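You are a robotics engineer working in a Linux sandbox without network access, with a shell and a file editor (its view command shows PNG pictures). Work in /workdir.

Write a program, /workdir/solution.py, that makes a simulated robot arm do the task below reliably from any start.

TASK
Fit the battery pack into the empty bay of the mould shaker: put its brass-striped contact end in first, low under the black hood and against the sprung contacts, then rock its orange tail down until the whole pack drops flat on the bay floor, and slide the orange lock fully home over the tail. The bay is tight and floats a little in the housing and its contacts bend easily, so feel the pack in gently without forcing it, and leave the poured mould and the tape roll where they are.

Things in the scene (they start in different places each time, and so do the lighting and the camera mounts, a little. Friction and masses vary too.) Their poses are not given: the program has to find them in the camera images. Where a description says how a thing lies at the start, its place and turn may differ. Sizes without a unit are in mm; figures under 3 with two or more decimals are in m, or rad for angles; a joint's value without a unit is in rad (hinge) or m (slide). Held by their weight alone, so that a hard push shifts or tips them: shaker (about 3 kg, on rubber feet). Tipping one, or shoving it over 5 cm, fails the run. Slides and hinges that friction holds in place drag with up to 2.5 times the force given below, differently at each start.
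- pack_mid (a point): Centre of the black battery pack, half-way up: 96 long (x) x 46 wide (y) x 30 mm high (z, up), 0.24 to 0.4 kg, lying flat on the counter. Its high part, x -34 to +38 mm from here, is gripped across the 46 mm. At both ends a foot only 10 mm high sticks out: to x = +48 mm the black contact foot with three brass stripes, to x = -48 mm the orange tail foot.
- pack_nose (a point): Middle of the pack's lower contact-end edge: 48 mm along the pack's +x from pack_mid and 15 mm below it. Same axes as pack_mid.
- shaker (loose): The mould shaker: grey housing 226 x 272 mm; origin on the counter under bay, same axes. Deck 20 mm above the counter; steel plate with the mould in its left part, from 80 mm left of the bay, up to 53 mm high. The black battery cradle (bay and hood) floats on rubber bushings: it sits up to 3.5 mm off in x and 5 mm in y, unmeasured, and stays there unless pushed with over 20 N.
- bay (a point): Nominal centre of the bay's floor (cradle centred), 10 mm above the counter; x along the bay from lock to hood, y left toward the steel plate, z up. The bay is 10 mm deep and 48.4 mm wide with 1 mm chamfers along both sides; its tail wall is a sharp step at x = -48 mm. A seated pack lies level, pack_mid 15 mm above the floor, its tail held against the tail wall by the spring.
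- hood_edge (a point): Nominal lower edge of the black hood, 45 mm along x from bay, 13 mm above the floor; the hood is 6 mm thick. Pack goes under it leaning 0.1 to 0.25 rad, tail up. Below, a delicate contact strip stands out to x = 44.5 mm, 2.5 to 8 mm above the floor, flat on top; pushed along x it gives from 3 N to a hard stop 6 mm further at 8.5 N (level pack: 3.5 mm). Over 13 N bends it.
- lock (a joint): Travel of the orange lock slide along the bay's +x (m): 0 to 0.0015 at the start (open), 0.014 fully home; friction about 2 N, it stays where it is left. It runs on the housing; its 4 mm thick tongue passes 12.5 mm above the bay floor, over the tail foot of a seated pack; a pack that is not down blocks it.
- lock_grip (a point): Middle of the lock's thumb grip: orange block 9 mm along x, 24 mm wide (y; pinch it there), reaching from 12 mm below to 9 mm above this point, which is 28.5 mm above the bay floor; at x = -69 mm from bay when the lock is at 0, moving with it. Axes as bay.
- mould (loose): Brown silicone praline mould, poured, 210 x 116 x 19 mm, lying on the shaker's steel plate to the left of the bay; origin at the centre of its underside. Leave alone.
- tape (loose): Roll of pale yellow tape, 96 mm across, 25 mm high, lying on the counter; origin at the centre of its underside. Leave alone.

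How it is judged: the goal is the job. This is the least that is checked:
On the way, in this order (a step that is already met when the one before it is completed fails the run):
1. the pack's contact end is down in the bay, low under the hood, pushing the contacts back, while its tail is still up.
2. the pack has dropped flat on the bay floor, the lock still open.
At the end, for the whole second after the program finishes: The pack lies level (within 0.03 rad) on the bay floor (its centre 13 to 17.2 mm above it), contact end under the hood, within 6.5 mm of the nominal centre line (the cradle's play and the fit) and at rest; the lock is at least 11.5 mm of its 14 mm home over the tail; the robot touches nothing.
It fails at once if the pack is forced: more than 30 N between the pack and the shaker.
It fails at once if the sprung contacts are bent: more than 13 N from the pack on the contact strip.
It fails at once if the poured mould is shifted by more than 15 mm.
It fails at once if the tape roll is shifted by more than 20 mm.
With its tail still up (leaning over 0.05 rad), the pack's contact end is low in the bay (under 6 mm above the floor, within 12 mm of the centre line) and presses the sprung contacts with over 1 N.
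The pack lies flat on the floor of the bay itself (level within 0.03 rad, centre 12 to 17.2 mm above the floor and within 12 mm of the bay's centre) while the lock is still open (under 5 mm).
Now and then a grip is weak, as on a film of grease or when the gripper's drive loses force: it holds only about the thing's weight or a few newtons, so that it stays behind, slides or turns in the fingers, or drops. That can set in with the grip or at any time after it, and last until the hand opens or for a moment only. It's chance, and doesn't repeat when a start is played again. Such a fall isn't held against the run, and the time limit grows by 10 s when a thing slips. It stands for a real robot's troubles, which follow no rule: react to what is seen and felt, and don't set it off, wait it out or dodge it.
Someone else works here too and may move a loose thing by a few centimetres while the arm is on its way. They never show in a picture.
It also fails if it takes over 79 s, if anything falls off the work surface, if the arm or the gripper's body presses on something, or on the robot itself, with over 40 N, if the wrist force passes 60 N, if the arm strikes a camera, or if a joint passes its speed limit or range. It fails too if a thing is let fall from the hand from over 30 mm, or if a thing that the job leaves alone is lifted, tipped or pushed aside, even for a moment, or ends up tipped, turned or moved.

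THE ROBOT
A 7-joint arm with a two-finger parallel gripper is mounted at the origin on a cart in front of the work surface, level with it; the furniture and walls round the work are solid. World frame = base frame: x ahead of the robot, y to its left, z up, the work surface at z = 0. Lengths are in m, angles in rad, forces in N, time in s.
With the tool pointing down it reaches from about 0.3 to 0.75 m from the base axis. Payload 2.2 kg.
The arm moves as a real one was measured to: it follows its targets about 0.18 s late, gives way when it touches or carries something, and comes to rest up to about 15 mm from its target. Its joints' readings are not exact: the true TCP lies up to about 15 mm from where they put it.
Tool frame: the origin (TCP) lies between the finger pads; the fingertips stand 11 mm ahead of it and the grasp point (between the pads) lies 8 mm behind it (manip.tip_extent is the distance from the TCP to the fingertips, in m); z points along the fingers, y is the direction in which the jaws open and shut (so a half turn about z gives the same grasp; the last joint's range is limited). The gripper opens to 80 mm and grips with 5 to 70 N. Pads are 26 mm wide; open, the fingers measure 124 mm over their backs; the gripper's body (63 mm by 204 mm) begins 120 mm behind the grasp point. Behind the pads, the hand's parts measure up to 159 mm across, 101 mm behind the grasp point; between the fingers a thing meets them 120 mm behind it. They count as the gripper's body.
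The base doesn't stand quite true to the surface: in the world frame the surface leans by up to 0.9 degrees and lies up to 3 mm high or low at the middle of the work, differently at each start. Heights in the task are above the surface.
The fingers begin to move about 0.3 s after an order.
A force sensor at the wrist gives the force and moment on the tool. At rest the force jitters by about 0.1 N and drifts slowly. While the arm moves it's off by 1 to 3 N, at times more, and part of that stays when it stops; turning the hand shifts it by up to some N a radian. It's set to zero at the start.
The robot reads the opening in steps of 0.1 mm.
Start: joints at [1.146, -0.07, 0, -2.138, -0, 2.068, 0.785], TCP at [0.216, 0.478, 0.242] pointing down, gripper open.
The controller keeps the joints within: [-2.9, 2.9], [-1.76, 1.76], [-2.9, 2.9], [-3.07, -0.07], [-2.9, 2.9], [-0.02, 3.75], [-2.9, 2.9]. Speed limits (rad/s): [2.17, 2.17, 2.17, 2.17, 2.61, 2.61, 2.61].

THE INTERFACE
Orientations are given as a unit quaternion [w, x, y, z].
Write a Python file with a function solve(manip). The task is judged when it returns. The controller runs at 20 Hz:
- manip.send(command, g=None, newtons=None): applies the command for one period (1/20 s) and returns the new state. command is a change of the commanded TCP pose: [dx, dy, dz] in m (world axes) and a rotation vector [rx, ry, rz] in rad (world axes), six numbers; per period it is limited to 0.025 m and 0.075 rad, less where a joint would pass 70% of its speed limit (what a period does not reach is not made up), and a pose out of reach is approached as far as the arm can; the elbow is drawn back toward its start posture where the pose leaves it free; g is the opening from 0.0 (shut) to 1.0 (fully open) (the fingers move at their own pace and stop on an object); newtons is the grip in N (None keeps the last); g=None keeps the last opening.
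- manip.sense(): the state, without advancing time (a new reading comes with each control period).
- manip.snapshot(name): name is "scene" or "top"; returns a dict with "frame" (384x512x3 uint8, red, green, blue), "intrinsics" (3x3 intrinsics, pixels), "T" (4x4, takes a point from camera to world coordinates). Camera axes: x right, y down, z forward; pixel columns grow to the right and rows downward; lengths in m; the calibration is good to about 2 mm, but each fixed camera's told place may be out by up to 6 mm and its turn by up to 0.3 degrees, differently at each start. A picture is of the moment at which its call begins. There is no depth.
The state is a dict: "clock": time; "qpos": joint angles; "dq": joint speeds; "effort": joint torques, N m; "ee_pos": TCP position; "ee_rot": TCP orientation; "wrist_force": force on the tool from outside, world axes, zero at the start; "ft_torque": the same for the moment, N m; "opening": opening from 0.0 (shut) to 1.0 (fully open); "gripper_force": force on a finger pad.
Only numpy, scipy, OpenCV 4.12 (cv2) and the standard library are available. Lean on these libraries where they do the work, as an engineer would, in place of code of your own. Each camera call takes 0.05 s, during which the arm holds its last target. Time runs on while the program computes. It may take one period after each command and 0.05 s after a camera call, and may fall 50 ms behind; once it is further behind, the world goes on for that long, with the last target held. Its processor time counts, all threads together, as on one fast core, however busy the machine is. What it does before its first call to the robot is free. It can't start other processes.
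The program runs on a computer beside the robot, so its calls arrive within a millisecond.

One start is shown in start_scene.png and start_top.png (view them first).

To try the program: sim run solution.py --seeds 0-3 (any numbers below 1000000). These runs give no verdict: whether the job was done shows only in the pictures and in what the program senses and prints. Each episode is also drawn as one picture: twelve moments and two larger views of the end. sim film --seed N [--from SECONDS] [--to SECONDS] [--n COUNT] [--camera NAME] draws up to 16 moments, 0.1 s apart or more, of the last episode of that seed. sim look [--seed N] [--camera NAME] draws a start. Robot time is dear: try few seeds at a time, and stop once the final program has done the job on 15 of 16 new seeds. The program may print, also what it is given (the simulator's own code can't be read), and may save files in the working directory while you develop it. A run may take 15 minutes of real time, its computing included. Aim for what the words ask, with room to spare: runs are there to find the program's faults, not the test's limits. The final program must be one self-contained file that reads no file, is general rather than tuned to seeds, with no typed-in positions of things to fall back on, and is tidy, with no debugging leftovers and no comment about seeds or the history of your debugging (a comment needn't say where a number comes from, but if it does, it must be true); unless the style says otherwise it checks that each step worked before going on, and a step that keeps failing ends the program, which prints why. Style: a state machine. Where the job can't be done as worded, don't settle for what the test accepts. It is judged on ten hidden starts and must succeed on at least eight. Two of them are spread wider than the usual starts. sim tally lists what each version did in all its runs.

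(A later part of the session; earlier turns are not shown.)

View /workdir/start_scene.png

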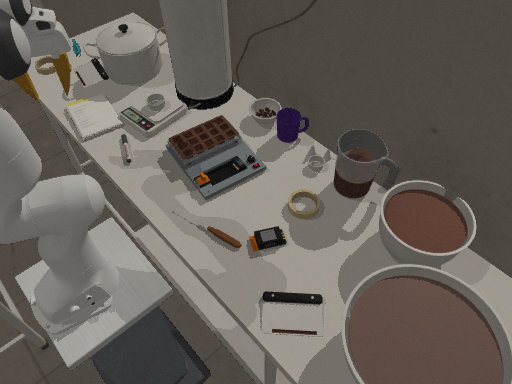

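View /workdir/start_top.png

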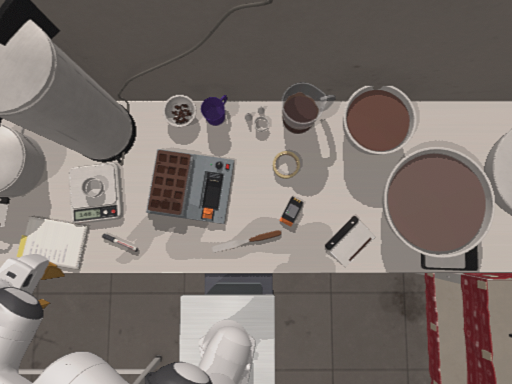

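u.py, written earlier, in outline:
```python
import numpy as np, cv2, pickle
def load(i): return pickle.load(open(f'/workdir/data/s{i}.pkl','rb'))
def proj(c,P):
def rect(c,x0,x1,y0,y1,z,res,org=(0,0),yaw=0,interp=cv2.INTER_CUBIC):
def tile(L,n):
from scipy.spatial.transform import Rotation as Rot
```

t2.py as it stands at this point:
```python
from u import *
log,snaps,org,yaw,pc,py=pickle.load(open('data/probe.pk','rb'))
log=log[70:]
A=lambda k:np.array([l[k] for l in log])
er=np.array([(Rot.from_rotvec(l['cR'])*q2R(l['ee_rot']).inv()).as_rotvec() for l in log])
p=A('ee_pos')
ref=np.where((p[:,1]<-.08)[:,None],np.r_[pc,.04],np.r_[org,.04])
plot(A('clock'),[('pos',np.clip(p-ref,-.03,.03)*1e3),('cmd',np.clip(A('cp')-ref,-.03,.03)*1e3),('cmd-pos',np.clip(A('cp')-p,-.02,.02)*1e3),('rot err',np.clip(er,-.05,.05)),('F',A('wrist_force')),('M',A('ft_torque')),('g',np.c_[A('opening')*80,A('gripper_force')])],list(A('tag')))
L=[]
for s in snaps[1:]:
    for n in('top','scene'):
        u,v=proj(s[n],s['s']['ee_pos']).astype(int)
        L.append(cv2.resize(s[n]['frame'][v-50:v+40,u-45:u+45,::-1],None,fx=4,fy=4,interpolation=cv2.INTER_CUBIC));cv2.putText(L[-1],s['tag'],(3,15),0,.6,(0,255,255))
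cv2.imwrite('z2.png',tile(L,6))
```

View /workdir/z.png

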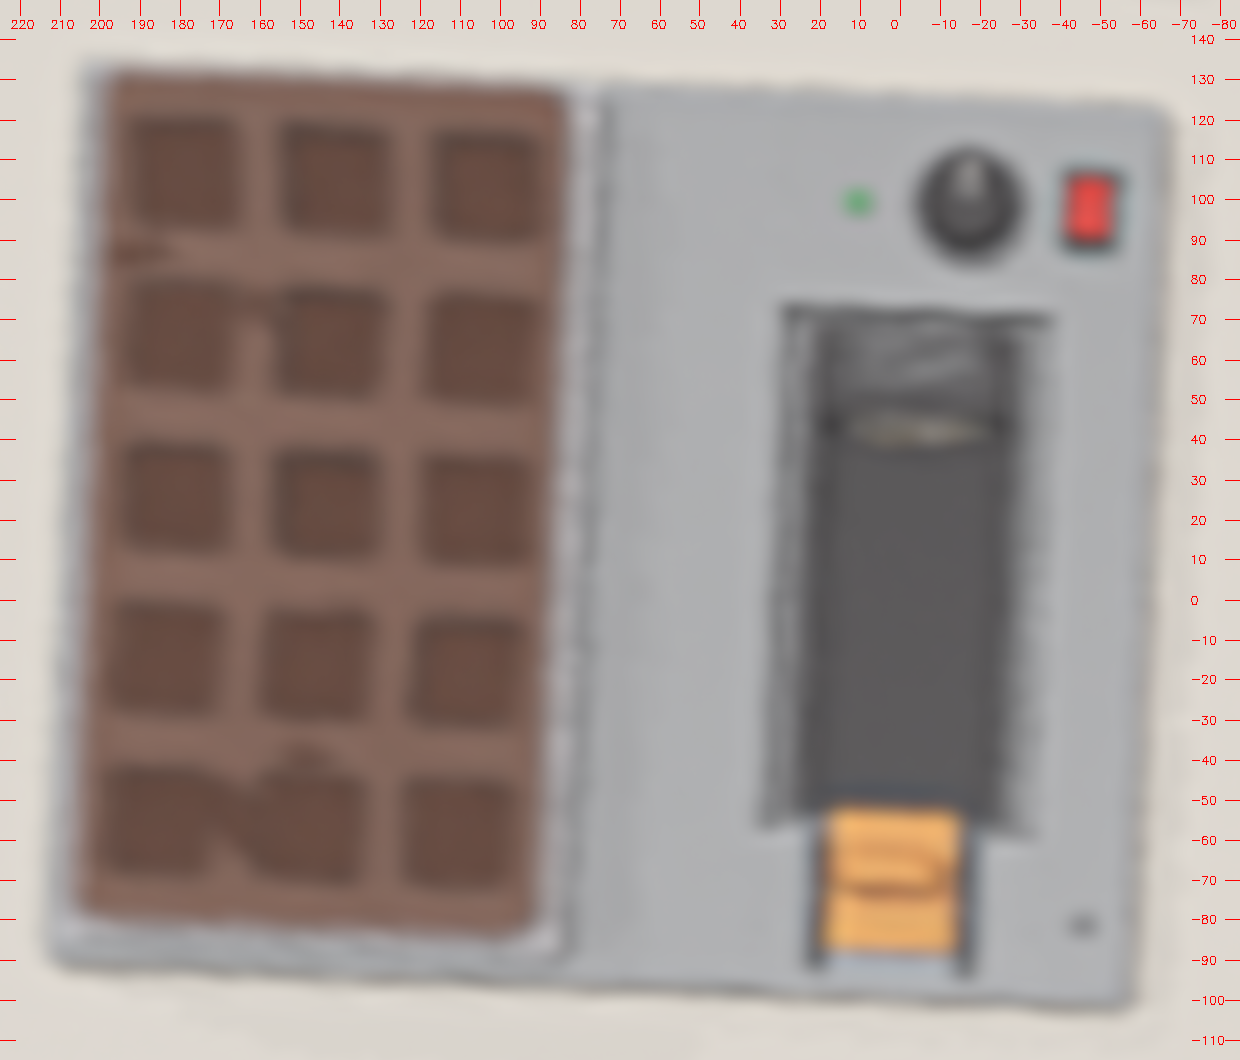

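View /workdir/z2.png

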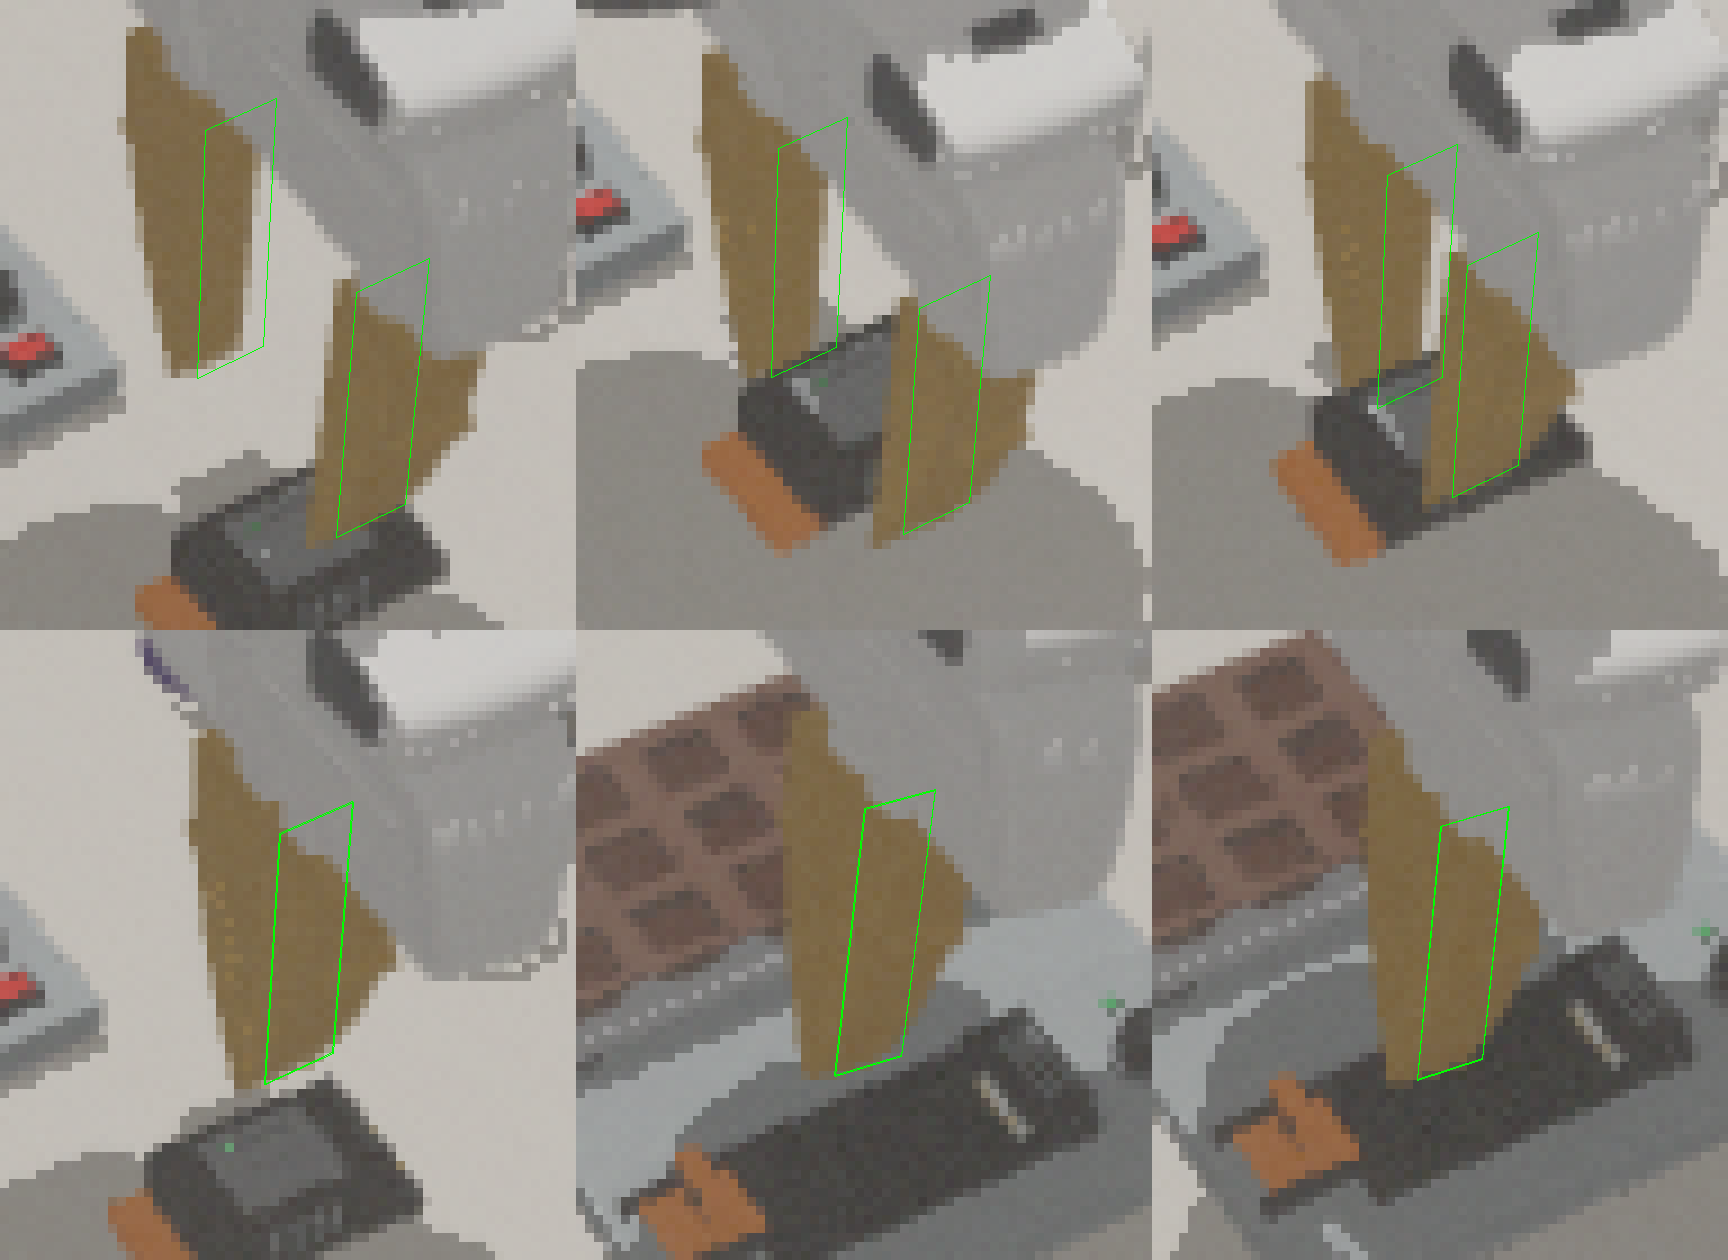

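```bash
cd /workdir; cat > vis.py <<'E'
import itertools
from collections import namedtuple

import cv2
import numpy as np
from scipy.ndimage import map_coordinates
from scipy.optimize import least_squares
from scipy.spatial import ConvexHull
from scipy.spatial.transform import Rotation

cv2.setNumThreads(1)
MM = 1e-3


# ---------------------------------------------------------------- geometry

def mm(*values):
    return np.array(values, float) * MM


def turn(yaw=0.0, pitch=0.0, roll=0.0):
    return Rotation.from_euler("ZYX", [yaw, pitch, roll])


class Pose:
    """Rigid transform; a * b is b, given in the frame a, seen from outside."""

    def __init__(self, p=(0, 0, 0), r=turn()):
        self.p, self.r = np.array(p, float), r

    def __mul__(self, other):
        return Pose(self.at(other.p), self.r * other.r)

    def at(self, points):
        return self.p + points @ self.r.as_matrix().T

    def inv(self):
        return Pose(-self.r.inv().apply(self.p), self.r.inv())

    def shifted(self, offset):
        return Pose(self.p + offset, self.r)

    def angles(self):
        """Yaw, pitch (positive: +x end down) and roll."""
        return self.r.as_euler("ZYX")


# ---------------------------------------------------------------- shape models

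# Where two paints meet, the later one in this list decides what the edge looks like.
BACKGROUND, GREY, LABEL, BLACK, RED, AMBER, ORANGE, UNKNOWN = range(8)
DARK, WARM, YELLOW = range(3)
CHANNEL = np.array([DARK, DARK, DARK, DARK, WARM, YELLOW, WARM, DARK])


class Part:
    """Convex six-sided solid of one paint, with points along its edges."""

    def __init__(self, paint, corners):
        self.paint, self.corners = paint, corners
        planes = ConvexHull(corners).equations
        self.planes = planes[np.unique(planes.round(6) + 0.0, axis=0, return_index=True)[1]]
        points, along = [], []
        for i, bit in itertools.product(range(8), (1, 2, 4)):
            edge = corners[i | bit] - corners[i]
            count = min(int(np.linalg.norm(edge) / (3 * MM)), 30)
            for k in range(count):
                points.append(corners[i] + edge * (k + 1) / (count + 1))
                along.append(edge / np.linalg.norm(edge))
        self.points, self.along = np.array(points), np.array(along)


def box(paint, x, y, z):
    return Part(paint, np.array(list(itertools.product(x, y, z))) * MM)


PACK = [box(BLACK, (-34, 38), (-23, 23), (-15, 15)),
        box(BLACK, (38, 48), (-23, 23), (-15, -5)),
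        box(ORANGE, (-48, -34), (-23, 23), (-15, -5)),
        box(LABEL, (-19, 21), (-16, 16), (14, 15.2))]
# Shaker parts are in the bay's frame.
HOUSING = [box(GREY, (-98, 128), (-62, 210), (-10, 10)),
           box(RED, (92, 108), (-48.5, -37.5), (13, 16)),
           box(UNKNOWN, (-92, 122), (80, 204), (10, 43))]
WELL = [box(BLACK, (-57, 72), (-33.5, 33.5), (9, 10.1))]
CRADLE = [box(BLACK, (-52, 68), (-27, 27), (2, 10.1))]
HOOD = [box(UNKNOWN, (45, 70), (-30, 30), (10, 19))]
LOCK = [box(ORANGE, (-88, -53), (-16, 16), (12.5, 16.5)),
        box(ORANGE, (-73.5, -64.5), (-12, 12), (16.5, 37.5))]
HAND_BODY = [box(UNKNOWN, (-35, 35), (-104, 104), (-230, -105))]


def fingers(gap):
    """The two wedge-shaped fingers in the tool frame, `gap` apart."""
    sections = ((11, 3.0), (-70, 26.0))  # (z, thickness)
    return [Part(AMBER, mm(*[(x, side * (gap / MM / 2 + back * thickness), z)
                             for x in (-13, 13) for back in (0, 1) for z, thickness in sections]))
            for side in (-1, 1)]


# ---------------------------------------------------------------- vision

Fit = namedtuple("Fit", "pose support")


class View:
    """One picture with its camera. A body is a pair (parts, pose)."""

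    def __init__(self, shot, correction):
        self.K = np.asarray(shot["intrinsics"], float)
        T = np.asarray(shot["T"], float)
        self.R, self.origin = T[:3, :3], T[:3, 3] + correction
        r, g, b = cv2.split(np.asarray(shot["frame"], np.float32))
        self.light = (r + g + b) / 3
        self.channels = np.array([-self.light, r - 1.3 * b, g - 1.3 * b])
        level = np.percentile(self.light, 85)
        warmth = (r - b) / (r + b + 20)
        self.likeness = np.array([
            np.clip(np.log(0.6 * level / (np.maximum(r, g) + 1)), 0, 1),
            np.clip((warmth - 0.25) / 0.15, 0, 1) * np.clip((r - g - 15) / 35, 0, 1)
            * np.clip((r / level - 0.4) / 0.4, 0, 1),
            np.clip(((g - b) / (g + b + 10) - 0.15) / 0.12, 0, 1)], np.float32)

    def project(self, points):
        q = (points - self.origin) @ self.R @ self.K.T
        return q[..., :2] / q[..., 2:]

    def rays(self, pixels):
        return np.insert(pixels, 2, 1, axis=-1) @ np.linalg.inv(self.K).T @ self.R.T

    def on_plane(self, pixel, height):
        ray = self.rays(np.asarray(pixel, float))
        return self.origin + ray * (height - self.origin[2]) / ray[2]

    def cast(self, pixels, bodies):
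        """Paint and depth of the nearest part at each pixel."""
        rays = self.rays(pixels.reshape(-1, 2))
        paint, depth = np.full(len(rays), BACKGROUND), np.full(len(rays), np.inf)
        for parts, pose in bodies:
            local = pose.inv()
            eye, directions = local.at(self.origin), local.r.as_matrix() @ rays.T
            for part in parts:
                slope = part.planes[:, :3] @ directions + 1e-12
                t = -(part.planes @ np.append(eye, 1))[:, None] / slope
                enter = np.where(slope < 0, t, -np.inf).max(0)
                hit = (enter < np.where(slope > 0, t, np.inf).min(0)) & (enter < depth)
                paint[hit], depth[hit] = part.paint, enter[hit]
        return paint.reshape(pixels.shape[:-1]), depth.reshape(pixels.shape[:-1])

    def search(self, parts, guess, radius, yaws=(0.0,), ignore=()):
        """Coarse pose within `radius` of the guess, by sliding drawn templates over the picture."""
        centre = self.project(guess.p)
        per_metre = self.K[0, 0] / ((guess.p - self.origin) @ self.R[:, 2])
        size = max(np.linalg.norm(p.corners, axis=1).max() for p in parts)
        half, reach = int(size * per_metre) + 3, int(radius * per_metre) + 1
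        span = np.arange(-half - reach, half + reach + 1)
        window = np.stack(np.meshgrid(span, span), -1) + centre.round()
        images = [cv2.remap(image, window.astype(np.float32), None, cv2.INTER_NEAREST)
                  for image in self.likeness]
        if ignore:
            images[WARM][self.cast(window, ignore)[0] != BACKGROUND] = 0
        best = (-np.inf, guess)
        for yaw in yaws:
            pose = Pose(guess.p, turn(yaw) * guess.r)
            paint = self.cast(window[reach:-reach, reach:-reach], [(parts, pose)])[0]
            score = 0
            for channel, paints in ((DARK, [BLACK]), (WARM, [ORANGE, RED]), (YELLOW, [AMBER])):
                inside = np.isin(paint, paints).astype(np.float32)
                if inside.any():
                    rim = cv2.dilate(inside, np.ones((7, 7))) - inside
                    kernel = inside / inside.sum() - 0.7 * rim / rim.sum()
                    score = score + cv2.matchTemplate(images[channel], kernel, cv2.TM_CCORR)
            _, peak, _, corner = cv2.minMaxLoc(score)
            if peak > best[0]:
                place = self.on_plane(centre + corner - reach, guess.p[2])
                best = (peak, Pose(place, pose.r))
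        return best[1]

    def edges(self, parts, pose, others, reach):
        """Match the model's visible paint boundaries to edges within `reach` pixels.

        Returns the matched model points, their image normals, the image
        positions found and the number of points that should have been seen.
        """
        local = np.vstack([p.points for p in parts if p.paint != UNKNOWN])
        along = np.vstack([p.along for p in parts if p.paint != UNKNOWN])
        points = pose.at(local)
        pixels = self.project(points)
        tangent = self.project(pose.at(local + MM * along)) - pixels
        normal = tangent[:, ::-1] * [1, -1] / (np.linalg.norm(tangent, axis=1)[:, None] + 1e-9)
        steps = np.array([-1.5, -0.03, 0.03, 1.5])[:, None, None]
        paint, depth = self.cast(pixels + steps * normal, [(parts, pose), *others])
        visible = depth[1:3].min(0) > (points - self.origin) @ self.R[:, 2] - 2 * MM
        strong, weak = paint.max(0), paint.min(0)
        keep = (visible & (paint[0] == paint[1]) & (paint[2] == paint[3]) & (strong != weak)
                & (strong != UNKNOWN) & (weak < RED))
        normal[paint[1] > paint[2]] *= -1
        local, pixels, normal, channel = local[keep], pixels[keep], normal[keep], CHANNEL[strong[keep]]

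        offsets = np.arange(-reach - 1.5, reach + 1.51, 0.25)
        u, v = np.moveaxis(pixels[:, None] + offsets[:, None] * normal[:, None], -1, 0)
        profile = map_coordinates(self.channels, [channel[:, None] + 0 * u, v, u], order=1)
        light = map_coordinates(self.light, [v, u], order=1)
        contrast = (profile[:, 9:-3] - profile[:, 3:-9]) / (light[:, 6:-6] + 25)
        peak = (contrast * np.exp(-0.5 * (offsets[6:-6] / reach) ** 2)).argmax(1)
        rows = np.arange(len(peak))
        step = profile[rows[:, None], peak[:, None] + np.arange(1, 12)]
        rise = step[:, -1] - step[:, 0]
        found = (contrast[rows, peak] > 0.08) & (rise > 6)
        filled = np.clip((step - step[:, :1]) / np.maximum(rise, 1)[:, None], 0, 1).mean(1)
        shift = offsets[peak + 6] + (0.5 - filled) * 2.75
        return local[found], normal[found], (pixels + shift[:, None] * normal)[found], len(local)


def fit(sights, guess, spread, reaches=(3, 2, 1.5, 1.5)):
    """Refine a pose on image edges.

    sights: (view, parts, other bodies) for each picture used.
    spread: how far the guess may be out along and about its own axes (0: held fixed).
    The support is the share of the expected edge points that were found in place.
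    """
    def moved(x):
        return guess * Pose(x[:3] * spread[:3], Rotation.from_rotvec(x[3:] * spread[3:]))

    def misses(x):
        pose = moved(x)
        return np.concatenate([((view.project(pose.at(local)) - seen) * normal).sum(1)
                               for (view, _, _), (local, normal, seen, _) in zip(sights, matches)])

    def residuals(x):
        miss = misses(x) / 0.6
        return np.append(np.sign(miss) * np.sqrt(np.log1p(miss ** 2)), x)

    spread, x = np.asarray(spread, float), np.zeros(6)
    for reach in reaches:
        matches = [view.edges(parts, moved(x), others, reach) for view, parts, others in sights]
        x = least_squares(residuals, x, max_nfev=8, ftol=1e-3).x
    return Fit(moved(x), np.sum(np.abs(misses(x)) < 0.7) / max(sum(m[3] for m in matches), 20))
E
cat > vt.py <<'E'
from vis import *
from u import load,tile
import time,pickle
def draw(shot,view,bodies,centre,half=(40,40),Z=6):
    u,v=view.project(centre).astype(int);o=np.array([u-half[0],v-half[1]])
    im=cv2.resize(shot['frame'][o[1]:v+half[1],o[0]:u+half[0],::-1],None,fx=Z,fy=Z,interpolation=cv2.INTER_CUBIC);im=(255*(im/255)**.7).astype(np.uint8)
    for k,(parts,pose) in enumerate(bodies):
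        if all(p.paint==UNKNOWN for p in parts): continue
        l,n,seen,_=view.edges(parts,pose,bodies[:k]+bodies[k+1:],1.5)
        for a,b in zip(view.project(pose.at(l)),seen):
            a,b=[tuple(((x-o+.5)*Z).astype(int).tolist()) for x in(a,b)]
            cv2.line(im,a,b,(0,0,255));cv2.circle(im,a,1,(0,255,0),-1)
    return im
FL=[.01,.01,0,0,0,.1]
def survey(d):
    top=View(d['top'],0);sc=View(d['scene'],0)
    yaws=np.arange(-np.pi,np.pi,.12)
    b=top.search(CRADLE+LOCK+HOUSING[1:2],Pose([.5,0,.01]),.3,yaws)
    b=fit([(top,CRADLE+LOCK+HOUSING,[])],b,FL).pose
    b=fit([(top,LOCK+HOUSING,[(CRADLE,b)])],b,FL)
    c=fit([(top,CRADLE,[(LOCK+HOUSING,b.pose)])],b.pose,[0,.005,0,0,0,0])
    s=sc.search(WELL+LOCK+HOUSING[1:2],b.pose,.03)
    s=fit([(sc,WELL+LOCK+HOUSING+HOOD,[])],s,FL)
    p=top.search(PACK,Pose([.5,-.15,.015]),.35,yaws,[(LOCK,b.pose)])
    p=fit([(top,PACK,[])],p,FL)
    q=sc.search(PACK,p.pose,.03);q=fit([(sc,PACK,[])],q,FL)
    return top,sc,b,c,s,p,q
if __name__=='__main__':
  L=[];L2=[];acc={}
  for i in range(12):
    d=load(i);t=time.process_time();top,sc,b,c,s,p,q=survey(d);t=time.process_time()-t
    print(i,'%.2fs'%t,'bay',(b.pose.p[:2]*1e3).round(1),'%.3f'%b.pose.angles()[0],'cr %.1f'%((b.pose.inv()*c.pose).p[1]*1e3),'dsc',((s.pose.p-b.pose.p)[:2]*1e3).round(1),'%.3f'%(s.pose.angles()[0]-b.pose.angles()[0]),'| pack dsc',((q.pose.p-p.pose.p)[:2]*1e3).round(1),'%.3f'%(q.pose.angles()[0]-p.pose.angles()[0]),np.round([x.support for x in(b,c,s,p,q)],2))
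    if i<4:
        L+=[draw(d['top'],top,[(LOCK+HOUSING,b.pose),(CRADLE,c.pose)],b.pose.at(mm(15,60,0)),(50,45),5)]
        L2+=[draw(d['scene'],sc,[(WELL+LOCK+HOUSING+HOOD,s.pose)],s.pose.at(mm(15,50,0)),(50,45),5)]
    acc[i]=[draw(d['top'],top,[(PACK,p.pose)],p.pose.p,(25,25),10),draw(d['scene'],sc,[(PACK,q.pose)],q.pose.p,(25,25),10)]
  cv2.imwrite('z.png',np.vstack([np.hstack(L),np.hstack(L2),np.hstack([acc[i][0] for i in range(4)]),np.hstack([acc[i][1] for i in range(4)])]))
E
OMP_NUM_THREADS=1 python3 vt.py
```

View /workdir/z.png

```text
0 0.52s bay [493.   14.8] -0.168 cr -3.4 dsc [-2.3  3.7] -0.007 | pack dsc [-3.1  3.1] 0.008 [0.93 0.82 0.87 0.98 0.98]
1 0.51s bay [516.5 -42.9] 0.186 cr -3.3 dsc [ 7.  -6.6] -0.002 | pack dsc [ 6.8 -7.4] 0.006 [0.99 0.73 0.77 0.99 0.94]
2 0.54s bay [527.5  -0.7] -0.146 cr -4.4 dsc [-6.5  7. ] 0.001 | pack dsc [-7.8  5.5] -0.002 [0.67 0.74 0.8  0.98 0.96]
3 0.39s bay [558.5 -66. ] 0.049 cr -3.4 dsc [-0.5  3.2] 0.000 | pack dsc [-1.4  3.7] 0.010 [0.98 0.68 0.91 0.98 0.95]
4 0.34s bay [511.7 -63.3] -0.152 cr 0.3 dsc [1.4 2.1] 0.011 | pack dsc [3.7 0.4] 0.006 [1.   0.81 0.88 1.   0.96]
5 0.41s bay [545.3  21.6] -0.071 cr -5.9 dsc [1.6 1. ] 0.001 | pack dsc [ 1.4 -1.3] 0.016 [0.99 0.74 0.88 0.99 0.92]
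6 0.37s bay [500.4 -65.9] -0.030 cr -1.2 dsc [3.9 9. ] -0.003 | pack dsc [3.5 6.7] 0.002 [0.99 0.8  0.91 1.   1.  ]
7 0.47s bay [541.7  47.6] -0.083 cr 4.0 dsc [-2.4  2.7] -0.012 | pack dsc [-5.1  0.5] -0.006 [0.93 0.68 0.95 1.   0.9 ]
8 0.49s bay [534.6  79.5] 0.123 cr -0.6 dsc [7.5 0.7] 0.001 | pack dsc [7.1 0.4] -0.001 [0.98 0.62 0.9  0.98 0.98]
9 0.31s bay [525.1   6.7] 0.123 cr 1.2 dsc [-5.9  5.2] -0.008 | pack dsc [-7.8  3.2] 0.009 [0.68 0.64 0.93 0.99 0.98]
10 0.31s bay [513.4  10.8] -0.123 cr 3.7 dsc [7.  6.2] -0.001 | pack dsc [4.5 2.7] -0.009 [1.   0.85 0.88 0.99 0.98]
11 0.40s bay [485.8 -85.3] -0.168 cr -0.5 dsc [ 0.8 -3.3] 0.002 | pack dsc [ 0.3 -1.9] 0.003 [0.77 0.8  0.75 0.97 0.99]
```

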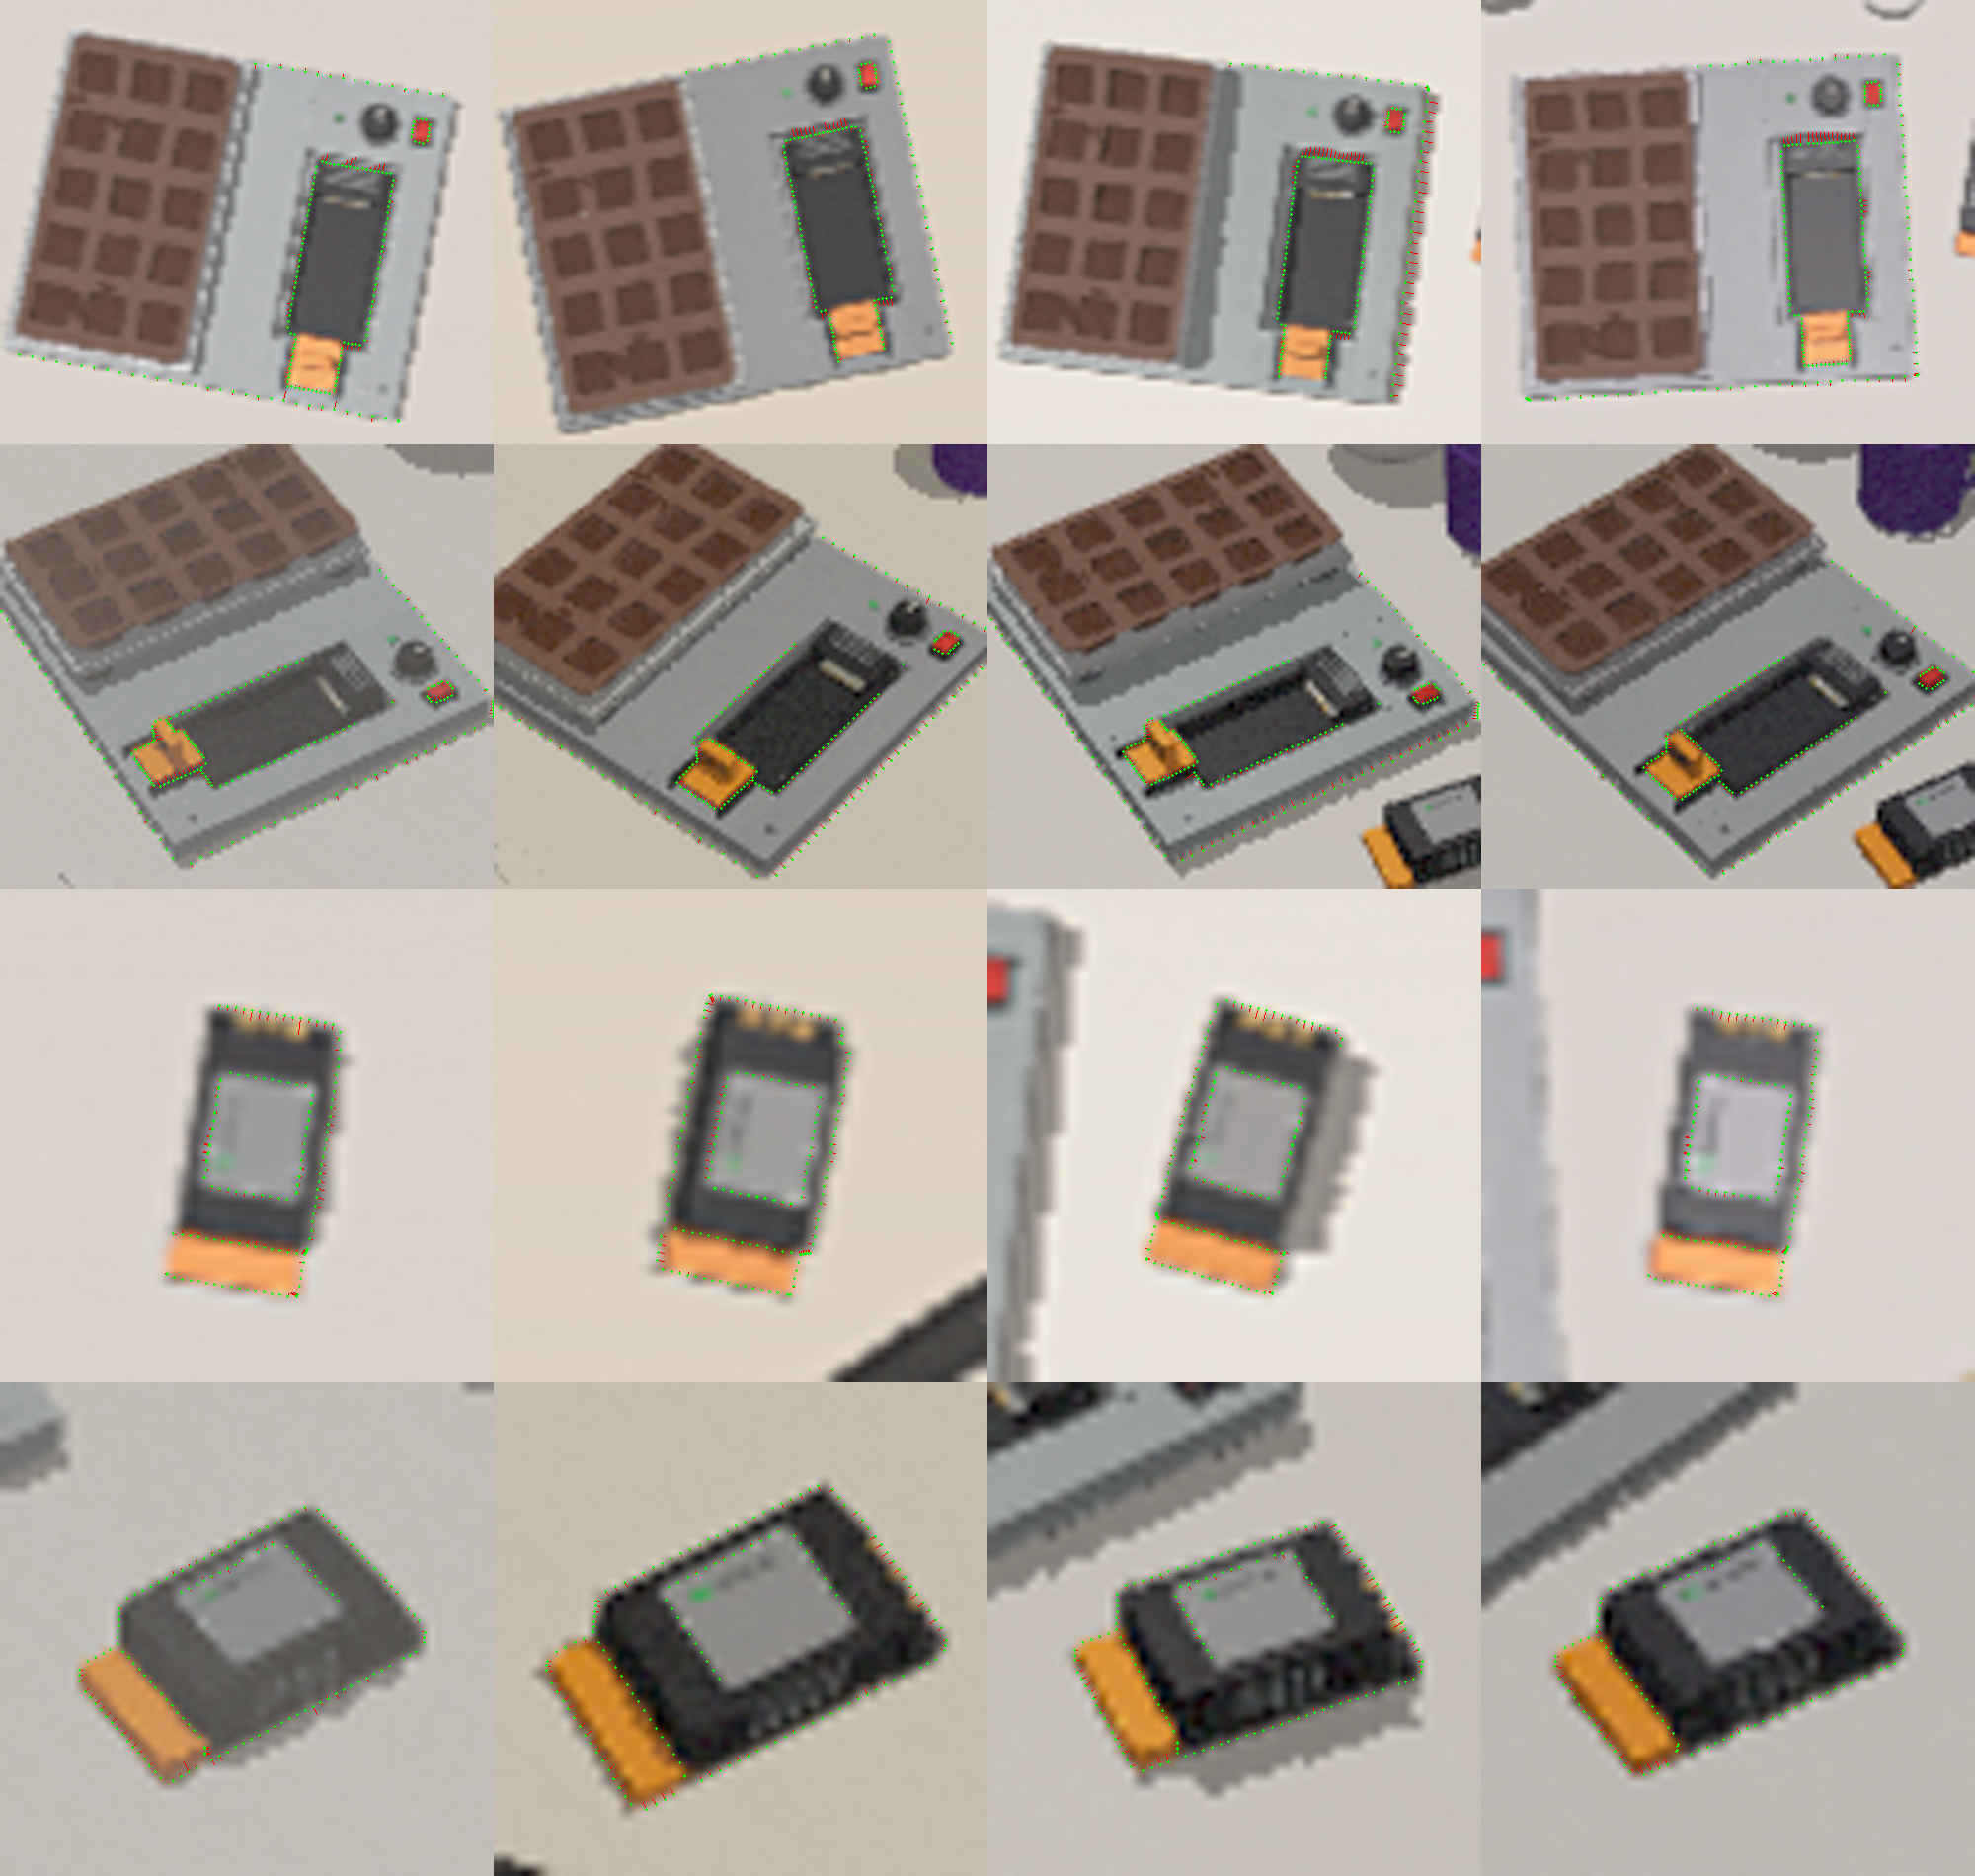

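```bash
cd /workdir; sed -i 's/\[-1.5, -0.03, 0.03, 1.5\]/[-1.5, -0.002, 0.002, 1.5]/' vis.py
python3 - <<'E'
s=open('vis.py').read()
s=s.replace("        box(LABEL, (-19, 21), (-16, 16), (14, 15.2))]","        box(LABEL, (-19, 21), (-16, 16), (14, 15.2)),\n        box(UNKNOWN, (40, 48.2), (-17, 17), (-13, -4.8))]")
open('vis.py','w').write(s)
E
cat > cal.py <<'E'
from vt import *
import vis
from u import q2R
def cost(view,parts,pose,others):
    l,n,seen,N=view.edges(parts,pose,others,1.5)
    m=((view.project(pose.at(l))-seen)*n).sum(1);return np.log1p((m/.5)**2).sum(),len(m)
def tune(P,mk,items,spread,free,its=4):
    for it in range(its):
        for x in items:
            a,o=mk(P,x[2]);x[1]=fit([(x[0],a,[(o,x[1])])],x[1],spread,(1.5,1.5)).pose
        for k in free:
            c=[]
            for dlt in(-.6,0,.6):
                Q=dict(P);Q[k]+=dlt;ms={t:mk(Q,t) for t in set(x[2] for x in items)}
                r=np.sum([cost(x[0],ms[x[2]][0],x[1],[(ms[x[2]][1],x[1])]) for x in items],0);c.append(r[0]/r[1])
            h=c[0]+c[2]-2*c[1];P[k]+=np.clip(.6*(c[0]-c[2])/(2*max(h,1e-5)),-.8,.8)
        print(round(c[1],3),{k:round(float(v),1) for k,v in P.items()},flush=True)
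if __name__=='__main__':
  S=[survey(load(i)) for i in range(12)]
  def mk(P,t):
    H=[box(GREY,(P['hx'],P['hx']+226),(P['hy'],P['hy']+272),(P['hz'],10)),box(RED,(P['rx0'],P['rx1']),(P['ry0'],P['ry1']),(P['rz']-3,P['rz'])),HOUSING[2]]
    L=[box(ORANGE,(P['l0'],P['l1']),(-P['lw'],P['lw']),(P['lz'],16.5)),box(ORANGE,(-72.75,-63.75),(-12,12),(16.5,37.5))]
    W=[box(BLACK,(P['w0'],72),(P['wr'],P['wl']),(9,10.1))]
    return (H+L+W+HOOD,[]) if t else (H+L,CRADLE)
  P=dict(hx=-98,hy=-62,hz=-8,rx0=92,rx1=108,ry0=-48.5,ry1=-37.5,rz=16,l0=-88,l1=-53,lw=16,lz=13,w0=-57,wr=-33.5,wl=33.5)
  tune(P,mk,[[s[0],s[2].pose,0] for s in S]+[[s[1],s[4].pose,1] for s in S],FL,list(P),5)
  P=dict(x0=-19,x1=21,y0=-16,y1=16)
  tune(P,lambda P,t:(PACK[:3]+PACK[4:]+[box(LABEL,(P['x0'],P['x1']),(P['y0'],P['y1']),(14,15.2))],[]),[[s[0],s[5].pose,0] for s in S]+[[s[1],s[6].pose,1] for s in S],FL,list(P),3)
  log,snaps,*_=pickle.load(open('data/probe.pk','rb'))
  def mk(P,gap):
    sec=((11,P['t0'],P['w0']),(-70,P['t1'],P['w1']))
    return [Part(AMBER, mm(*[(x*w, side * (gap / MM / 2 + back * th), z) for x in (-1, 1) for back in (0, 1) for z, th,w in sec])) for side in (-1, 1)],HAND_BODY
  items=[]
  for s in snaps[1:]:
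    v=View(s['scene'],0);g=s['s']['opening']*.08;p0=Pose(s['s']['ee_pos'],q2R(s['s']['ee_rot']))
    p=v.search(fingers(g),p0,.025);f=fit([(v,fingers(g),[(HAND_BODY,p)])],p,[.005,.005,0,0,0,0]);items.append([v,f.pose,g]);print(s['tag'],((f.pose.p-p0.p)*1e3).round(1),f.support)
  P=dict(t0=3,t1=26,w0=13,w1=13)
  tune(P,mk,items,[.005,.005,0,0,0,0],list(P),8)
  cv2.imwrite('z.png',tile([draw(s['scene'],x[0],[(mk(P,x[2])[0],x[1]),(HAND_BODY,x[1])],x[1].p+[0,0,.03],(28,32),7) for s,x in zip(snaps[1:],items)],5))
E
OMP_NUM_THREADS=1 python3 cal.py
```

View /workdir/z.png

```text
0.349 {'hx': -98.4, 'hy': -61.8, 'hz': -7.7, 'rx0': 92.8, 'rx1': 107.6, 'ry0': -47.7, 'ry1': -38.2, 'rz': 16.3, 'l0': -87.2, 'l1': -52.8, 'lw': 15.6, 'lz': 13.8, 'w0': -57.8, 'wr': -34.3, 'wl': 32.7}
0.306 {'hx': -98.6, 'hy': -61.7, 'hz': -7.4, 'rx0': 93.4, 'rx1': 107.2, 'ry0': -47.6, 'ry1': -38.0, 'rz': 16.2, 'l0': -86.4, 'l1': -52.1, 'lw': 15.8, 'lz': 14.3, 'w0': -58.6, 'wr': -33.5, 'wl': 31.9}
0.291 {'hx': -98.6, 'hy': -61.7, 'hz': -7.3, 'rx0': 93.3, 'rx1': 107.5, 'ry0': -47.4, 'ry1': -37.7, 'rz': 16.3, 'l0': -86.5, 'l1': -52.2, 'lw': 15.9, 'lz': 14.7, 'w0': -59.4, 'wr': -33.0, 'wl': 31.9}
0.288 {'hx': -98.6, 'hy': -61.7, 'hz': -7.1, 'rx0': 93.3, 'rx1': 107.5, 'ry0': -47.1, 'ry1': -37.6, 'rz': 16.3, 'l0': -86.5, 'l1': -52.1, 'lw': 16.1, 'lz': 15.1, 'w0': -60.2, 'wr': -32.2, 'wl': 31.9}
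0.287 {'hx': -98.7, 'hy': -61.7, 'hz': -7.0, 'rx0': 93.3, 'rx1': 107.5, 'ry0': -47.2, 'ry1': -37.6, 'rz': 16.4, 'l0': -86.6, 'l1': -52.1, 'lw': 16.1, 'lz': 15.2, 'w0': -60.5, 'wr': -31.4, 'wl': 32.0}
0.207 {'x0': -19.8, 'x1': 20.8, 'y0': -16.0, 'y1': 16.2}
0.205 {'x0': -19.8, 'x1': 20.8, 'y0': -15.9, 'y1': 16.2}
0.205 {'x0': -19.8, 'x1': 20.8, 'y0': -15.9, 'y1': 16.3}
above [-7.7  4.  -0.1] 0.8229166666666666
above2 [-8.4  4.   0. ] 0.8522727272727273
table [-8.9  3.8 -0. ] 0.8554216867469879
pregrip [-8.9  3.9  0. ] 0.8571428571428571
grip [-9.2  3.8  0. ] 0.7727272727272727
lift [-8.6  5.5 -0. ] 0.7872340425531915
hover [-8.8  5.3  1.3] 0.6666666666666666
baydown [-8.9  5.5  1.3] 0.6896551724137931
left [-8.3  6.   0.3] 0.7358490566037735
right [-8.1  6.3  0.6] 0.7358490566037735
0.533 {'t0': 3.3, 't1': 26.8, 'w0': 13.8, 'w1': 13.0}
0.49 {'t0': 3.6, 't1': 27.6, 'w0': 14.1, 'w1': 13.4}
0.451 {'t0': 4.0, 't1': 28.4, 'w0': 14.3, 'w1': 13.7}
0.417 {'t0': 4.1, 't1': 29.2, 'w0': 14.5, 'w1': 13.8}
0.397 {'t0': 4.3, 't1': 30.0, 'w0': 14.5, 'w1': 14.0}
0.385 {'t0': 4.4, 't1': 30.8, 'w0': 14.6, 'w1': 14.1}
0.375 {'t0': 4.5, 't1': 31.6, 'w0': 14.8, 'w1': 13.9}
0.364 {'t0': 4.6, 't1': 32.4, 'w0': 14.9, 'w1': 13.8}
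```

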